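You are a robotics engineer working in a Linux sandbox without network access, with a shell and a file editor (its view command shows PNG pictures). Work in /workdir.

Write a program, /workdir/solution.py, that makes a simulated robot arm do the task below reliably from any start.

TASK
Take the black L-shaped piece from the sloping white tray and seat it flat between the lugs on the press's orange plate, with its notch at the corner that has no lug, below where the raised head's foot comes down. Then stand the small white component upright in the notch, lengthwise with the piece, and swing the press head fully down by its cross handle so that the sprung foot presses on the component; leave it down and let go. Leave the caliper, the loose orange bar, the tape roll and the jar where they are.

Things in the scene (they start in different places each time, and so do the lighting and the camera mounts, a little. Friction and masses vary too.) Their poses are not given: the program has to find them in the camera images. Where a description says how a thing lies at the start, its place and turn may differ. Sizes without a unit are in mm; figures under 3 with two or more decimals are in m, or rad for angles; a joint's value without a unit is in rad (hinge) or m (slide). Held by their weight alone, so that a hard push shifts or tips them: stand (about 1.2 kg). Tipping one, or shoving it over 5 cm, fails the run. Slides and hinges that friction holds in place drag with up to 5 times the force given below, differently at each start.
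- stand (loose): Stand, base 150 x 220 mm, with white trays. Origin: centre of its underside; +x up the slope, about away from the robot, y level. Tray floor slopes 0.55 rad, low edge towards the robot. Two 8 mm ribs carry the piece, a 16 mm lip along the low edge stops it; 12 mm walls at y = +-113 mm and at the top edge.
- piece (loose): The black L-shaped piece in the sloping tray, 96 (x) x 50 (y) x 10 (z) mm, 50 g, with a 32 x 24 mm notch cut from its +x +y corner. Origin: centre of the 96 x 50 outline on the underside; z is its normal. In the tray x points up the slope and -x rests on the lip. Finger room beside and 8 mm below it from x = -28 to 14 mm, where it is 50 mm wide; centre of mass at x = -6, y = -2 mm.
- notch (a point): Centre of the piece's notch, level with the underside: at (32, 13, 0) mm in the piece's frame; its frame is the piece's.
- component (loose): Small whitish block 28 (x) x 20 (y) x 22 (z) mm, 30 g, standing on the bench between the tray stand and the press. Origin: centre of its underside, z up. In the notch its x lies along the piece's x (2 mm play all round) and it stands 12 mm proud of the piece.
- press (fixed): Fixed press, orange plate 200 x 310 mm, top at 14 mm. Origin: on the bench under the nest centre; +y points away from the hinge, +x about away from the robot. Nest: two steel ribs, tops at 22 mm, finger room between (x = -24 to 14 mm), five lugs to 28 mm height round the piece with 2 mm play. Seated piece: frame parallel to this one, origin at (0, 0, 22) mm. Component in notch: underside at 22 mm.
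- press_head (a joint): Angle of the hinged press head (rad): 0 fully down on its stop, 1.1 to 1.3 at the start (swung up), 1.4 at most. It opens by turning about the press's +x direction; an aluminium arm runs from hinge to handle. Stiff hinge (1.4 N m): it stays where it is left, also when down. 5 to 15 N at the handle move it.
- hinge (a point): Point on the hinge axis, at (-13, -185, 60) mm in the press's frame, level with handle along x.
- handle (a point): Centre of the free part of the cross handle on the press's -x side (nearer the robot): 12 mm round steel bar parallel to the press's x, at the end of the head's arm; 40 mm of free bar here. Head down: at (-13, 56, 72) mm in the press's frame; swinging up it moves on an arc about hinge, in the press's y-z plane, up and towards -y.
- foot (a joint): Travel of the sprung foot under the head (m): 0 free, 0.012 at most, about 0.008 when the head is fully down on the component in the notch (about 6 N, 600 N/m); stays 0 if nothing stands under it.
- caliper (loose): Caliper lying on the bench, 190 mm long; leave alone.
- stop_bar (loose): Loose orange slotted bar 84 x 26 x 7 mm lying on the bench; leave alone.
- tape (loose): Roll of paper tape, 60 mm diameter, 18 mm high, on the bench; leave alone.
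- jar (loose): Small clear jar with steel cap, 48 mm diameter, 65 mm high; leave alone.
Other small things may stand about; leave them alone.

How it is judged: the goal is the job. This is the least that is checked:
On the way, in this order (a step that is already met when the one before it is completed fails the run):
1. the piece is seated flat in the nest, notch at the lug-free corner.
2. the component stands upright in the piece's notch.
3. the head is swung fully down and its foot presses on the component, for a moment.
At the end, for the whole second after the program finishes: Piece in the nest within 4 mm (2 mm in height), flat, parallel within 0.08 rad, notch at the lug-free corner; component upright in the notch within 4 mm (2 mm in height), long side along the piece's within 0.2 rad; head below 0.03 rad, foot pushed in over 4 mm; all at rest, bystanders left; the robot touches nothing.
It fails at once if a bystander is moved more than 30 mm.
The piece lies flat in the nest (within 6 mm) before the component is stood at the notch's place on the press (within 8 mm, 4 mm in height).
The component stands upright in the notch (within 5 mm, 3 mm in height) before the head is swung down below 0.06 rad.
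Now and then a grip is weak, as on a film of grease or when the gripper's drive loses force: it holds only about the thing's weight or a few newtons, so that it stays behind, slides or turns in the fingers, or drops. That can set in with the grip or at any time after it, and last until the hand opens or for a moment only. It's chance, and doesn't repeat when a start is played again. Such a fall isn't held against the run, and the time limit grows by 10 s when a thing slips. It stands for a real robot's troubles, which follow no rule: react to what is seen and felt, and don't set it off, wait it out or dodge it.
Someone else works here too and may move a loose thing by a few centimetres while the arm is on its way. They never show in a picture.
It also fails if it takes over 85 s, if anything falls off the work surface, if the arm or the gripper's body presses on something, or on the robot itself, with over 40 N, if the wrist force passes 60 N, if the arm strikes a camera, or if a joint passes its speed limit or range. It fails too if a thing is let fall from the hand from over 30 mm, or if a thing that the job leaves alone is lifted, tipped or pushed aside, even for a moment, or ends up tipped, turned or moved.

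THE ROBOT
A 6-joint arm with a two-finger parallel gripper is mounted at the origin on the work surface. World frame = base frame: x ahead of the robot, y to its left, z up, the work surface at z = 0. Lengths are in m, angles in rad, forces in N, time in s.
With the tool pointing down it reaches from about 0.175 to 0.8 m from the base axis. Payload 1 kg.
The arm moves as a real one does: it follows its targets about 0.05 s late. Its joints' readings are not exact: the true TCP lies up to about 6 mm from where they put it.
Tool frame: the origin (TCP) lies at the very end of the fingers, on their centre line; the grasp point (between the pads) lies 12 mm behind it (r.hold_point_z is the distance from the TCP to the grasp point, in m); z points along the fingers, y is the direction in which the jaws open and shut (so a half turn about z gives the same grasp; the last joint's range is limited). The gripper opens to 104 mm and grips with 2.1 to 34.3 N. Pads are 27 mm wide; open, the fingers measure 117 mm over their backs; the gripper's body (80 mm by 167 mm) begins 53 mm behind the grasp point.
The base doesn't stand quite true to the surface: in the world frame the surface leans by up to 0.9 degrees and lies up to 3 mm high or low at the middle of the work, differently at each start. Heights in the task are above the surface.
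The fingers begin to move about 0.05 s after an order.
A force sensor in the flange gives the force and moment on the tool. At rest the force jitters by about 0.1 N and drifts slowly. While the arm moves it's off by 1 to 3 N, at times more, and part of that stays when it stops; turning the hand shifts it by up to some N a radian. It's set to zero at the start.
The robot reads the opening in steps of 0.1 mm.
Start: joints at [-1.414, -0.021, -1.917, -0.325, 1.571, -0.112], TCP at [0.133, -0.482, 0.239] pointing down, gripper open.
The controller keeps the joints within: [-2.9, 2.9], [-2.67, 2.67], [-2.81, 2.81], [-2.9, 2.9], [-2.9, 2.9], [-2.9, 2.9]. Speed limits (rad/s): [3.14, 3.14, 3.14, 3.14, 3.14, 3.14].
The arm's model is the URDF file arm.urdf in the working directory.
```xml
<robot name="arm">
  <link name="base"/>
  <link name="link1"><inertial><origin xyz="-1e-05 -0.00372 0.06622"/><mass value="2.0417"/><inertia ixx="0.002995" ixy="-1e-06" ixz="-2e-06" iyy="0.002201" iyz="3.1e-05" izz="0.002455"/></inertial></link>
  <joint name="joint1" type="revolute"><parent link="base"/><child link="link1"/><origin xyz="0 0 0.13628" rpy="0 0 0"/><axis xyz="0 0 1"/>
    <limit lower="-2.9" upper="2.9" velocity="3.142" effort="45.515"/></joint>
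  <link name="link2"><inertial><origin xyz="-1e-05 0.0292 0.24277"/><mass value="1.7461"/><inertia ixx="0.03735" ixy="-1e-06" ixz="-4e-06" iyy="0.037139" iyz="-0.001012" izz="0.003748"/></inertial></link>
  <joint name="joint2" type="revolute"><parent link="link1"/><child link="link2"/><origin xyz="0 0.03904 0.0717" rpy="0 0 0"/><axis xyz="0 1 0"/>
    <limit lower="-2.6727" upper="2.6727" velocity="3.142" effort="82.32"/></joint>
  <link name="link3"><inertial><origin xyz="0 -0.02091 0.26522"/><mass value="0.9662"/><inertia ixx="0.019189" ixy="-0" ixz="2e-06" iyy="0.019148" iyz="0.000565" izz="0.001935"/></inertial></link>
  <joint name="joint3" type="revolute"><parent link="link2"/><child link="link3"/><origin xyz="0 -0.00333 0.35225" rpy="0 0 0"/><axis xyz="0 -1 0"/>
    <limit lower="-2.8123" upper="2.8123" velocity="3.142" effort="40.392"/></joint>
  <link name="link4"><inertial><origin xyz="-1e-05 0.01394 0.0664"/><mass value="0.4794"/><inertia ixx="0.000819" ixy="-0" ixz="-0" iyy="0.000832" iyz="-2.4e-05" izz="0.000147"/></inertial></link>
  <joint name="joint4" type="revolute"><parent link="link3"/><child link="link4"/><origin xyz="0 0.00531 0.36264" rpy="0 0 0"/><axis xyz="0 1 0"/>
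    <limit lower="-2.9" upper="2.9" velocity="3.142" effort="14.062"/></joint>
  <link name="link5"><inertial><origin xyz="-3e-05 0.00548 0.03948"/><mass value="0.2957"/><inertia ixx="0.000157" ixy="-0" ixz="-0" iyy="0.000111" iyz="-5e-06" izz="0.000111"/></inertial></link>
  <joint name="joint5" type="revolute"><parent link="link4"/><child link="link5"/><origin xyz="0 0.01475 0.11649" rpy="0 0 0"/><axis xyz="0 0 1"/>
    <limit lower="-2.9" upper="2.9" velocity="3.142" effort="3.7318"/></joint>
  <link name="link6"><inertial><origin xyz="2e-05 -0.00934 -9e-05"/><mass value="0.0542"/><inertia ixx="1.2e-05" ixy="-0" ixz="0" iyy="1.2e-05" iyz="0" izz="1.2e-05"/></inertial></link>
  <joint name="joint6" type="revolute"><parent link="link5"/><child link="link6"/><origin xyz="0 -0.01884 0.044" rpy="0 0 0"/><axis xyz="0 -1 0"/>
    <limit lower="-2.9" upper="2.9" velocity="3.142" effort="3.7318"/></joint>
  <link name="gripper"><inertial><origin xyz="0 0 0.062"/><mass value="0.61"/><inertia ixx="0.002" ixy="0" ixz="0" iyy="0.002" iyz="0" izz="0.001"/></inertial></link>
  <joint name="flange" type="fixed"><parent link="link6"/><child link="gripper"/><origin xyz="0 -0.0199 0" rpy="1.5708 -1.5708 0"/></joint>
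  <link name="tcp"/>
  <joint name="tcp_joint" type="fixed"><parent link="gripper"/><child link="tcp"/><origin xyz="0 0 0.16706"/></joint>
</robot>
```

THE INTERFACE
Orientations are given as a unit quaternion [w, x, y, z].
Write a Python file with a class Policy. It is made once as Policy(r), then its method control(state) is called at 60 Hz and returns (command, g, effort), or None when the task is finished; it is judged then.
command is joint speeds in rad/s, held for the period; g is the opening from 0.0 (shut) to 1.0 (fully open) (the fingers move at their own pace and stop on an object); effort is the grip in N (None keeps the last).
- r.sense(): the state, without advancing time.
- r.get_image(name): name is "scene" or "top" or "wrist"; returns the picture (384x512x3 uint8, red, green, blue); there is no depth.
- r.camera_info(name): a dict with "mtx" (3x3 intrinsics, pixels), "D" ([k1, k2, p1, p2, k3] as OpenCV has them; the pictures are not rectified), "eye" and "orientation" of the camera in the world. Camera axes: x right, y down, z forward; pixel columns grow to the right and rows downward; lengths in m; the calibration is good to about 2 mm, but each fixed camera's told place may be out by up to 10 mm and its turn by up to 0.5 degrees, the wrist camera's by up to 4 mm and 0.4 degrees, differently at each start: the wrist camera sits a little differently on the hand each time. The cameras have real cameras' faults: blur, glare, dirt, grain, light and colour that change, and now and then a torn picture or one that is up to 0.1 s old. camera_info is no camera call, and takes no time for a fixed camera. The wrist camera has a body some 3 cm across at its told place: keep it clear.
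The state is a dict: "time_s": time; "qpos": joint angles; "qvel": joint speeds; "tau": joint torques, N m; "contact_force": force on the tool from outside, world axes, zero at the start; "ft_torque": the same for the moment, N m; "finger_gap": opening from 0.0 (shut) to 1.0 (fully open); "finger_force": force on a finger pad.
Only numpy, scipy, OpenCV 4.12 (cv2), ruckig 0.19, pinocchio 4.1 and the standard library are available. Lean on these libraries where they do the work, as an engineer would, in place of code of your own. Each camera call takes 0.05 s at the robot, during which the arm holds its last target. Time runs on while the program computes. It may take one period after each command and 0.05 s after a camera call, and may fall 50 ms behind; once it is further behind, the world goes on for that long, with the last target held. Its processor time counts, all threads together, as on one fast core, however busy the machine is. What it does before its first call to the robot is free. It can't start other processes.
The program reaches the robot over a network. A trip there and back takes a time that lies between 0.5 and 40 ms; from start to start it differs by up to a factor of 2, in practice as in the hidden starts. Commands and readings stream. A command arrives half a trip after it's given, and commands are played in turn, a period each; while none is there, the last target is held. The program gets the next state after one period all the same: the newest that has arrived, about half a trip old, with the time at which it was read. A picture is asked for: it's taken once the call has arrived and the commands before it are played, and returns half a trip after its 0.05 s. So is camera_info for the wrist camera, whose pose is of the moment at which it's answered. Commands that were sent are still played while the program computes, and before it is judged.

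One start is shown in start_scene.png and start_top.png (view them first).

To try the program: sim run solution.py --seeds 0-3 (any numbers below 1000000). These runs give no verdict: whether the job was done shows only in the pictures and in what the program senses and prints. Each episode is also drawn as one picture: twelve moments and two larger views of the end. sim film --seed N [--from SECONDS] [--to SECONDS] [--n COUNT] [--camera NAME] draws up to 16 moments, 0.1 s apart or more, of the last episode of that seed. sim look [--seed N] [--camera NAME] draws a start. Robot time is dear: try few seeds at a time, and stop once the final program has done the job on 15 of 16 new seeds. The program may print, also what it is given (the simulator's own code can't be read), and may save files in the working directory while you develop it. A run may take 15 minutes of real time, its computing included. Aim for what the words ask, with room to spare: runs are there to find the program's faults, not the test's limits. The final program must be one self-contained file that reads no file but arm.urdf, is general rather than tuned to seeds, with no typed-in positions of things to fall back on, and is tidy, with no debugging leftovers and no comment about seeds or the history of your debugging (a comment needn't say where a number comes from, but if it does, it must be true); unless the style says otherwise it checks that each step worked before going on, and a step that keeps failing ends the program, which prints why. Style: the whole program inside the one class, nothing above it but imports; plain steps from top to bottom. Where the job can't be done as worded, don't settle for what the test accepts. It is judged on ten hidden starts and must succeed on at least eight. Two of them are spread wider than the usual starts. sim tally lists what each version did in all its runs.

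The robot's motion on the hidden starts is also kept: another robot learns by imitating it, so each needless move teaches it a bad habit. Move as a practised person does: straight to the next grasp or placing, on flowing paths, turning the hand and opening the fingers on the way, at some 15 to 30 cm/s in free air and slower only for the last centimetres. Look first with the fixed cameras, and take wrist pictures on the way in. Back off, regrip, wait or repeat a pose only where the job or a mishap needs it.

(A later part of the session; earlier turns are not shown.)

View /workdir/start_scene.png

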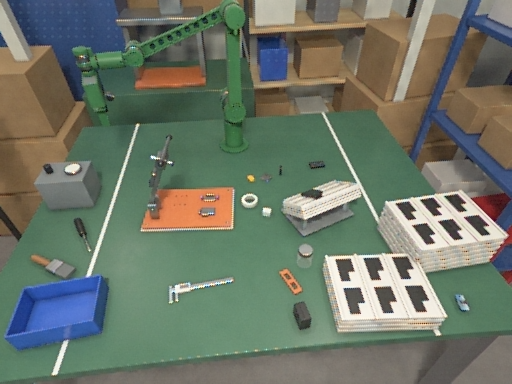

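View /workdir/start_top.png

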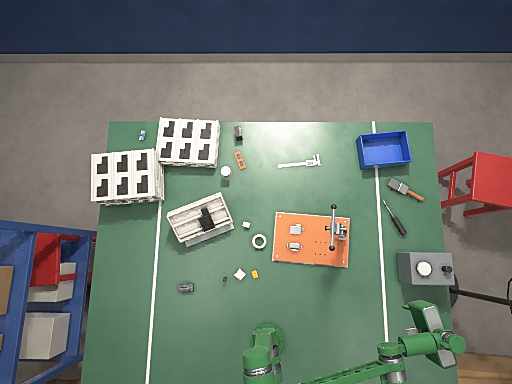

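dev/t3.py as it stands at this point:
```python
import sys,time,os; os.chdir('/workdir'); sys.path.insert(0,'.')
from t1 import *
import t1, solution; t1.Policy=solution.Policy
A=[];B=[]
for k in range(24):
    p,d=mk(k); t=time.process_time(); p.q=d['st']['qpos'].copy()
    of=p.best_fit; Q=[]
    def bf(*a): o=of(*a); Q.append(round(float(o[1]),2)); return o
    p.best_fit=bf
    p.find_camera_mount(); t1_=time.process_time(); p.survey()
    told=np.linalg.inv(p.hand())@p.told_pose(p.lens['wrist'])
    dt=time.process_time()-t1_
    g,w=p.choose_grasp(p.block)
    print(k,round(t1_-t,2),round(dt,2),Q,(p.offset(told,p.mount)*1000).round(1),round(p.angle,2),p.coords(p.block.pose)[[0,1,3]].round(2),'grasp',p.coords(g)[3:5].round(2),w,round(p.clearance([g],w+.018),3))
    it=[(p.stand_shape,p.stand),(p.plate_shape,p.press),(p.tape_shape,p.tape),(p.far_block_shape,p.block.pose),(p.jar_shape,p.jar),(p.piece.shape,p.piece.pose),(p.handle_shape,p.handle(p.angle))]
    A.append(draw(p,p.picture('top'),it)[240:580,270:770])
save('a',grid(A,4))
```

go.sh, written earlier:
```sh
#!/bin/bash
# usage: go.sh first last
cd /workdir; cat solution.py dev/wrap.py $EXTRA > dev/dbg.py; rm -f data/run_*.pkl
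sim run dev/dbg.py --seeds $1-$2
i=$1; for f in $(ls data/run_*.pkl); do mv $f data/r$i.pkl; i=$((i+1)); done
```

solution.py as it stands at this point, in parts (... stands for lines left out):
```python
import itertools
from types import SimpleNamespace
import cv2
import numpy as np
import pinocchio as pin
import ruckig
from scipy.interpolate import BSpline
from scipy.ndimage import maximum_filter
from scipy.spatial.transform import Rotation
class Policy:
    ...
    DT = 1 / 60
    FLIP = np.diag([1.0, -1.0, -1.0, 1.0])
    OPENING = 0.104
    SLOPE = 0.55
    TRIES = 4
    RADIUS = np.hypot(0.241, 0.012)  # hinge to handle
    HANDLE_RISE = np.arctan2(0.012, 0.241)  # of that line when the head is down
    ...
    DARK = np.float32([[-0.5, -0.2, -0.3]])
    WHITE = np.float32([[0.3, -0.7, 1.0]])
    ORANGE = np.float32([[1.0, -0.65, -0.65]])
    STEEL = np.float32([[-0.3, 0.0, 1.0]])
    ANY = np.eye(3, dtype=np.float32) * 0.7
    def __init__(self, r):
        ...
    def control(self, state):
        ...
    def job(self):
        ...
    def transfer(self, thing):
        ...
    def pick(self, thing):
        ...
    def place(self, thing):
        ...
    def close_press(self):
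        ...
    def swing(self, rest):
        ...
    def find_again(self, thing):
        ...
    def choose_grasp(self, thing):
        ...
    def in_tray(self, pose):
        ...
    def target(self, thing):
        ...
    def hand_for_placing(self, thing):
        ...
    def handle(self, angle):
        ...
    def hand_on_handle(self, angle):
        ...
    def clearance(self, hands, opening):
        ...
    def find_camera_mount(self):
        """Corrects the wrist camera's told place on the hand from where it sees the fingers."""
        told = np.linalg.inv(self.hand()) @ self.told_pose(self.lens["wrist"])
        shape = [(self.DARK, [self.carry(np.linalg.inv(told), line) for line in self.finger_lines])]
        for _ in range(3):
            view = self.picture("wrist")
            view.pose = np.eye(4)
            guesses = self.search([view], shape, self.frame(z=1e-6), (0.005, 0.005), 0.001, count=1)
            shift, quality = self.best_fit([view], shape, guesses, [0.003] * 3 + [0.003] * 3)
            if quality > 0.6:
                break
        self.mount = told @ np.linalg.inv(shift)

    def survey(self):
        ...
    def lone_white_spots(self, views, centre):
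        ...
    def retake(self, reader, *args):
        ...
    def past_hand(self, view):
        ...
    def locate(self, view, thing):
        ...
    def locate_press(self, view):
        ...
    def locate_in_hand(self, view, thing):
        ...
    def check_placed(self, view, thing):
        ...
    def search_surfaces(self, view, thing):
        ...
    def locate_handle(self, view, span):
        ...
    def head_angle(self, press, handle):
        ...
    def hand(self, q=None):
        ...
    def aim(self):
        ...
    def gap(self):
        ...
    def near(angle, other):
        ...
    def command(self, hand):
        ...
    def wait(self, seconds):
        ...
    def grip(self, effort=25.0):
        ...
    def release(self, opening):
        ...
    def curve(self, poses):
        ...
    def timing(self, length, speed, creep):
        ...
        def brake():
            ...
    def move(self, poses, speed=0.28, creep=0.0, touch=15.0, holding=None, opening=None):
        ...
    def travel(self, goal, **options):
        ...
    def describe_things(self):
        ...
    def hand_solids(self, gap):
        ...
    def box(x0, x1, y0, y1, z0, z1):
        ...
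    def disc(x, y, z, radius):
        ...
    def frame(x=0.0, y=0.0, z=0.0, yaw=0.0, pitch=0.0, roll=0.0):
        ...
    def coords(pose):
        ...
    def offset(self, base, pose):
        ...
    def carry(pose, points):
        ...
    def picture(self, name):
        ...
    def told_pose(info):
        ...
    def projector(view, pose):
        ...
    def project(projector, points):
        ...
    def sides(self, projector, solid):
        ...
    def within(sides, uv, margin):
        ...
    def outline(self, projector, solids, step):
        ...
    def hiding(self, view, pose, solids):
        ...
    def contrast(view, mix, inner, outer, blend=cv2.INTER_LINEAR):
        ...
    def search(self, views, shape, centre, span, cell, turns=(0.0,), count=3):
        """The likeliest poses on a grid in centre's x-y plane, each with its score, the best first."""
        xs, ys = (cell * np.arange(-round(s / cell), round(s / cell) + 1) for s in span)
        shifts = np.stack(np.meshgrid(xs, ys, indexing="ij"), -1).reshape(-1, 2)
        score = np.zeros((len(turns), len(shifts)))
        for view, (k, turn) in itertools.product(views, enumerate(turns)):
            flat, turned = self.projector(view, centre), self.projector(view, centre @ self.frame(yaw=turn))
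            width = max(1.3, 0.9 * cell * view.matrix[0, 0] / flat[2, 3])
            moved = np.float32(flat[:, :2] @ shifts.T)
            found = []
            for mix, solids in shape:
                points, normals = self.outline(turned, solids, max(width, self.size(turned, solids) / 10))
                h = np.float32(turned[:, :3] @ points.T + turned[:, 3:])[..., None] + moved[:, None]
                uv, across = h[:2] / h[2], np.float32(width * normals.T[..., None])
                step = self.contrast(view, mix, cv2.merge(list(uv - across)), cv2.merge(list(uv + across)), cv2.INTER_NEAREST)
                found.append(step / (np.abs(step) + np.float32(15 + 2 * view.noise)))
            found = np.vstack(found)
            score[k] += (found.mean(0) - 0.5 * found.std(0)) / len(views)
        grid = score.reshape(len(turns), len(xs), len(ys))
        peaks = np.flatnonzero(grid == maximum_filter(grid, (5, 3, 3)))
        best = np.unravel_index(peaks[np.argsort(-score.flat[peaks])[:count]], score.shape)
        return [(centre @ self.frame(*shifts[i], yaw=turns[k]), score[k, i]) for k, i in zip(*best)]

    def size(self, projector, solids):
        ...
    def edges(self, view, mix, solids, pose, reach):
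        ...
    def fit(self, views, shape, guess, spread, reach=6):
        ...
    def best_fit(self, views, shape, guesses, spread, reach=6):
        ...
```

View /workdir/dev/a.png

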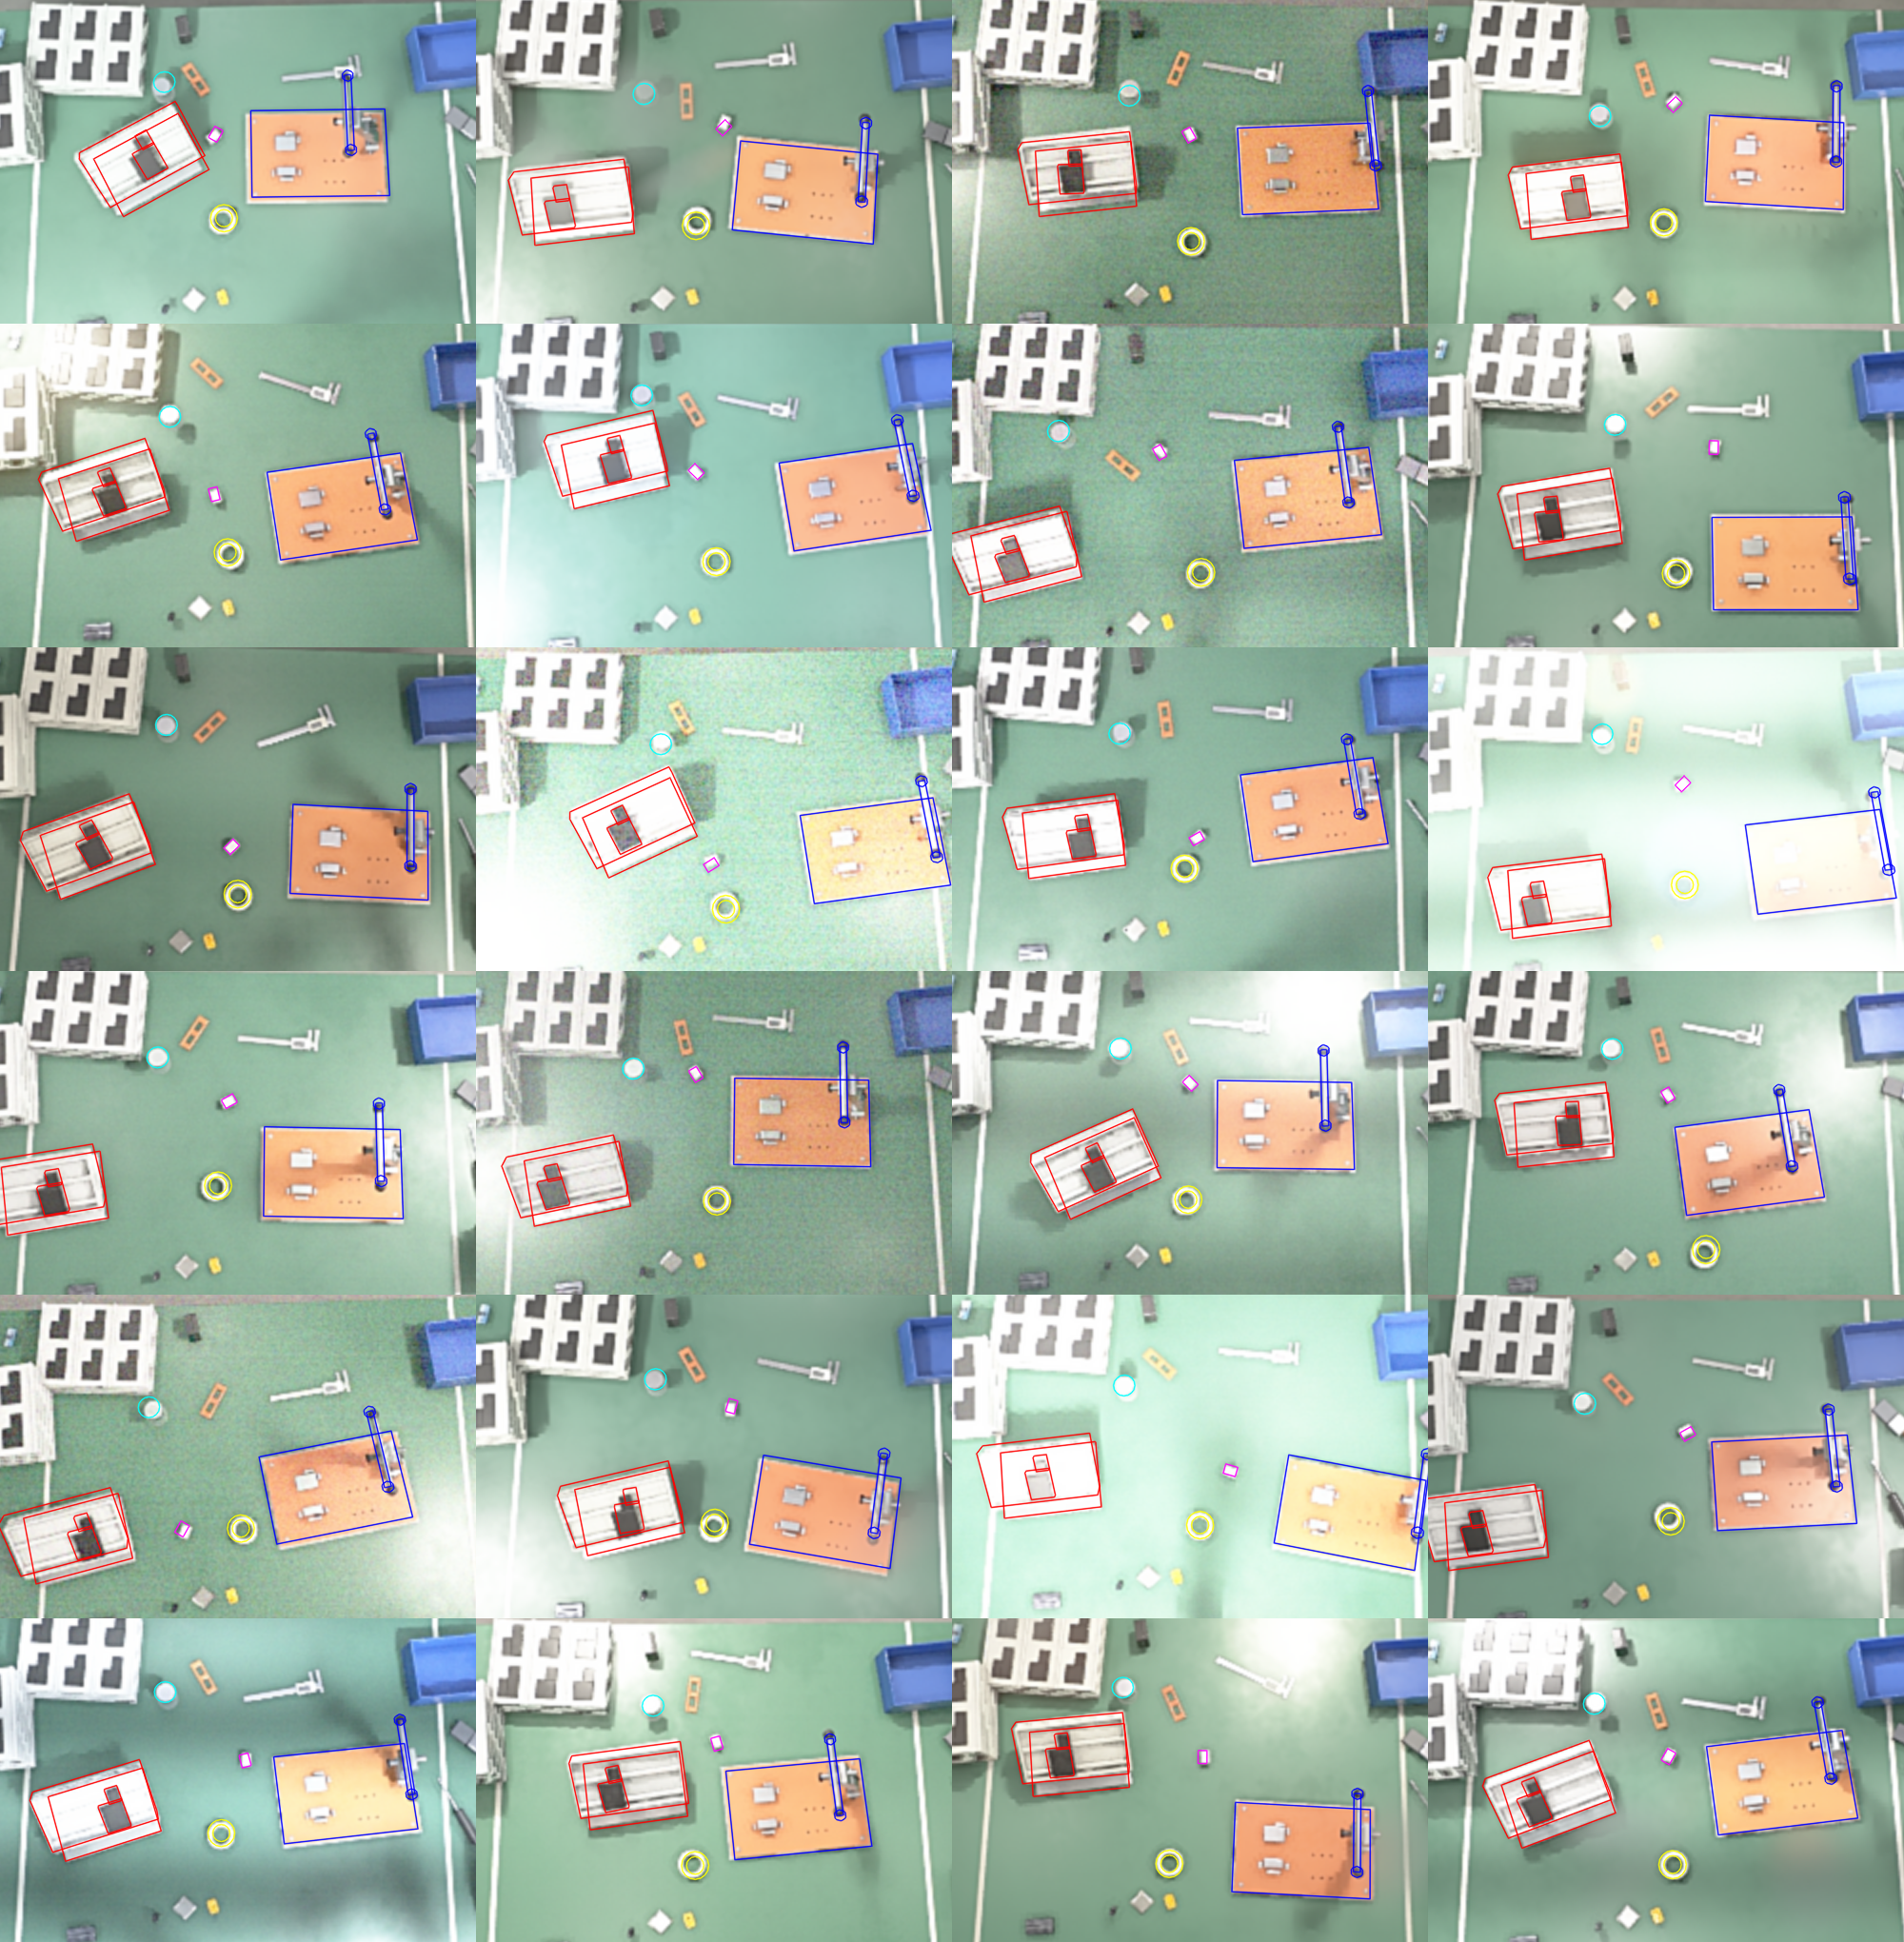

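```bash
cd /workdir; python - <<'E'
s=open('solution.py').read()
s=s.replace("width = max(1.3, 0.9 * cell * view.matrix[0, 0] / flat[2, 3])","width = max(1.3, 0.9 * cell * view.matrix[0, 0] / (flat[2] @ np.r_[shape[0][1][0].mean(0), 1]))")
s=s.replace("self.frame(z=1e-6), (0.005, 0.005)","np.eye(4), (0.005, 0.005)")
open('solution.py','w').write(s)
E
OMP_NUM_THREADS=1 python dev/t3.py | cut -c1-80; dev/go.sh 7 7
```

```text
0 0.05 0.57 [1.0, 0.96, 0.79] [ 2.7 -0.7 -0.5  3.   1.1 -0.6] 1.13 [0.62 0.08 2.
1 0.04 0.43 [1.0, 0.94, 0.82] [-1.5 -1.3  0.   4.7  3.  -0.1] 1.29 [ 0.64 -0.01 
2 0.04 0.49 [1.0, 0.96, 0.86] [-0.3 -1.8 -1.9 -1.8 -1.5 -1.5] 1.3 [0.63 0.01 0.2
3 0.04 0.54 [0.99, 0.88, 0.43] [-0.1  2.3 -3.2  3.4  1.1 -1.3] 1.3 [0.69 0.01 2.
4 0.05 0.5 [1.0, 1.0, 0.86] [-0.2  0.8  1.2  2.5  1.7 -0.7] 1.15 [0.51 0.09 0.26
5 0.05 0.4 [0.97, 0.95, 0.9] [-0.9  3.7 -1.  -2.1 -0.9 -3.3] 1.18 [0.58 0.05 0.7
6 0.04 0.39 [1.0, 1.0, 0.78] [-1.3  0.3  2.1  3.2  1.4  0.2] 1.1 [0.64 0.08 0.52
7 0.04 0.41 [1.0, 0.96, 0.84] [1.1 0.8 0.  2.4 0.6 0.9] 1.3 [ 0.65 -0.07  0.  ] 
8 0.04 0.44 [0.86, 0.95, 0.53] [ 1.5 -0.3 -0.5 -3.4 -1.5 -0.4] 1.15 [0.47 0.01 2
9 0.05 0.5 [0.99, 0.78, 0.88] [-1.5  0.2  0.6  0.2 -0.4 -3.6] 1.16 [0.45 0.03 2.
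10 0.04 0.53 [1.0, 0.97, 0.81] [ 2.5 -0.9 -2.9  3.2  1.5 -1.6] 1.13 [ 0.46 -0.01
11 0.05 0.45 [1.0, 0.66, 0.81] [-0.9 -1.7 -2.9 -2.  -2.2 -0.4] 1.24 [ 0.61 -0.01
12 0.04 0.46 [0.82, 0.95, 0.91] [ 0.2  1.6  2.   1.8  1.7 -0.8] 1.19 [0.63 0.03 
13 0.03 0.45 [1.0, 0.96, 0.82] [-1.9 -0.   1.3 -0.9 -1.  -3.4] 1.2 [0.69 0.07 0.
14 0.05 0.55 [1.0, 0.97, 0.77] [-1.1 -0.9 -0.3  1.9  1.8 -0.9] 1.14 [0.65 0.02 0
15 0.04 0.68 [0.98, 0.99, 0.83] [3.5 1.4 1.8 1.7 1.4 2.5] 1.2 [0.63 0.03 0.52] g
16 0.05 0.67 [1.0, 0.96, 0.82] [ 0.8 -1.4  0.3 -1.2 -0.4  1. ] 1.24 [0.4  0.16 2
17 0.04 0.69 [1.0, 0.98, 0.9] [ 0.8  2.3  2.6 -3.8 -1.7 -2.6] 1.21 [0.65 0.   2.
18 0.05 0.64 [1.0, 0.8, 0.89] [-0.5 -1.9  1.4 -1.1 -0.3 -0.8] 1.26 [ 0.5  -0.06 
19 0.04 0.66 [0.93, 0.96, 0.88] [ 2.2 -0.4 -0.6 -1.4 -0.5 -3.9] 1.2 [ 0.62 -0.03
20 0.04 0.56 [1.0, 0.86, 0.69] [-0.2  1.   0.9  2.3  1.   0.8] 1.26 [ 0.59 -0.03
21 0.05 0.61 [1.0, 1.0, 0.86] [ 0.   1.6  0.7 -0.3 -1.  -2.6] 1.14 [ 0.66 -0.   
22 0.04 0.62 [1.0, 0.95, 0.91] [-0.3 -0.4  2.  -1.  -0.7  1.4] 1.21 [ 0.59 -0.02
23 0.04 0.61 [1.0, 0.96, 0.78] [-0.5 -0.5 -2.1  1.9  0.4 -2.5] 1.18 [0.61 0.02 2
seed 7: ran (30.75 s, 0.31 s of it while the program computed)
  peaks (forces smoothed over 0.04 s; joint_speed as a share of its limit): {'wrist_N': 32.97, 'joint_speed': 0.33}
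  printed:
    [4.2] #3 locate True piece:0.95 tray_shape:0.57 moved [-1.  4. -2. 66. -1.  1.] cpu 0.12
    [7.9] #4 locate_in_hand True piece:0.74 press_shape:0.96 held [ 5.   0.5  4.4 -4.5  0.7  0.1] cpu 0.12
    [9.2] #5 check_placed False piece:0.62 press_shape:0.94 off [  3.6  -1.9   3.1  12.5 -12.9   0.2] cpu 0.13
    [9.3] #6 check_placed False piece:0.61 press_shape:0.93 off [  3.6  -1.8   2.7  12.8 -11.7   0.7] cpu 0.12
    piece: it does not lie in its place
    [10.6] #7 search_surfaces True piece:0.59 cpu 0.87
    [11.7] #8 locate True piece:0.72 moved [ 0.  0. -1. -1.  0. -1.] cpu 0.10
    [13.8] #9 locate_in_hand True piece:0.79 press_shape:0.94 held [ 4.7 -0.5 -2.3  6.7 -0.5 -2.6] cpu 0.13
    piece: it touched down too high
    [15.4] #10 locate_in_hand True piece:0.80 press_shape:0.94 held [ 4.6 -0.4 -2.5  7.2 -2.  -3.5] cpu 0.11
    [16.6] #11 check_placed True piece:0.63 press_shape:0.94 off [ 1.8 -2.2  2.1 -8.7 -1.9 -4.8] cpu 0.12
    [18.4] #12 locate True block:0.99 moved [   1.    4.   -2. 2939.   -2.   -1.] cpu 0.25
    [21.4] #13 locate_in_hand True block:0.81 press_shape:0.87 held [   -0.9     0.1   -12.6 -3140.9    -0.6    -0.7] cpu 0.13
    [22.6] #14 check_placed True block:0.86 press_shape:0.94 off [    1.     -0.2    -1.6 -3138.7     1.2     9.1] cpu 0.13
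    [24.9] #15 locate_handle True handle_shape:0.93 angle 1.299->1.308 err [ 2.2 -0.4 -2.3] cpu 0.05
    [29.2] #16 locate_handle False handle_shape:0.00 angle 1.308->1.308 err [ 2.2 -0.4 -2.3] cpu 0.07
    [29.4] #17 locate_handle False handle_shape:0.00 angle 1.308->1.308 err [ 2.2 -0.4 -2.3] cpu 0.08
    Stopped: the press's handle is not seen
seed 7 drawn, picture: /workdir/pics/film_26_7.png
1 run
```

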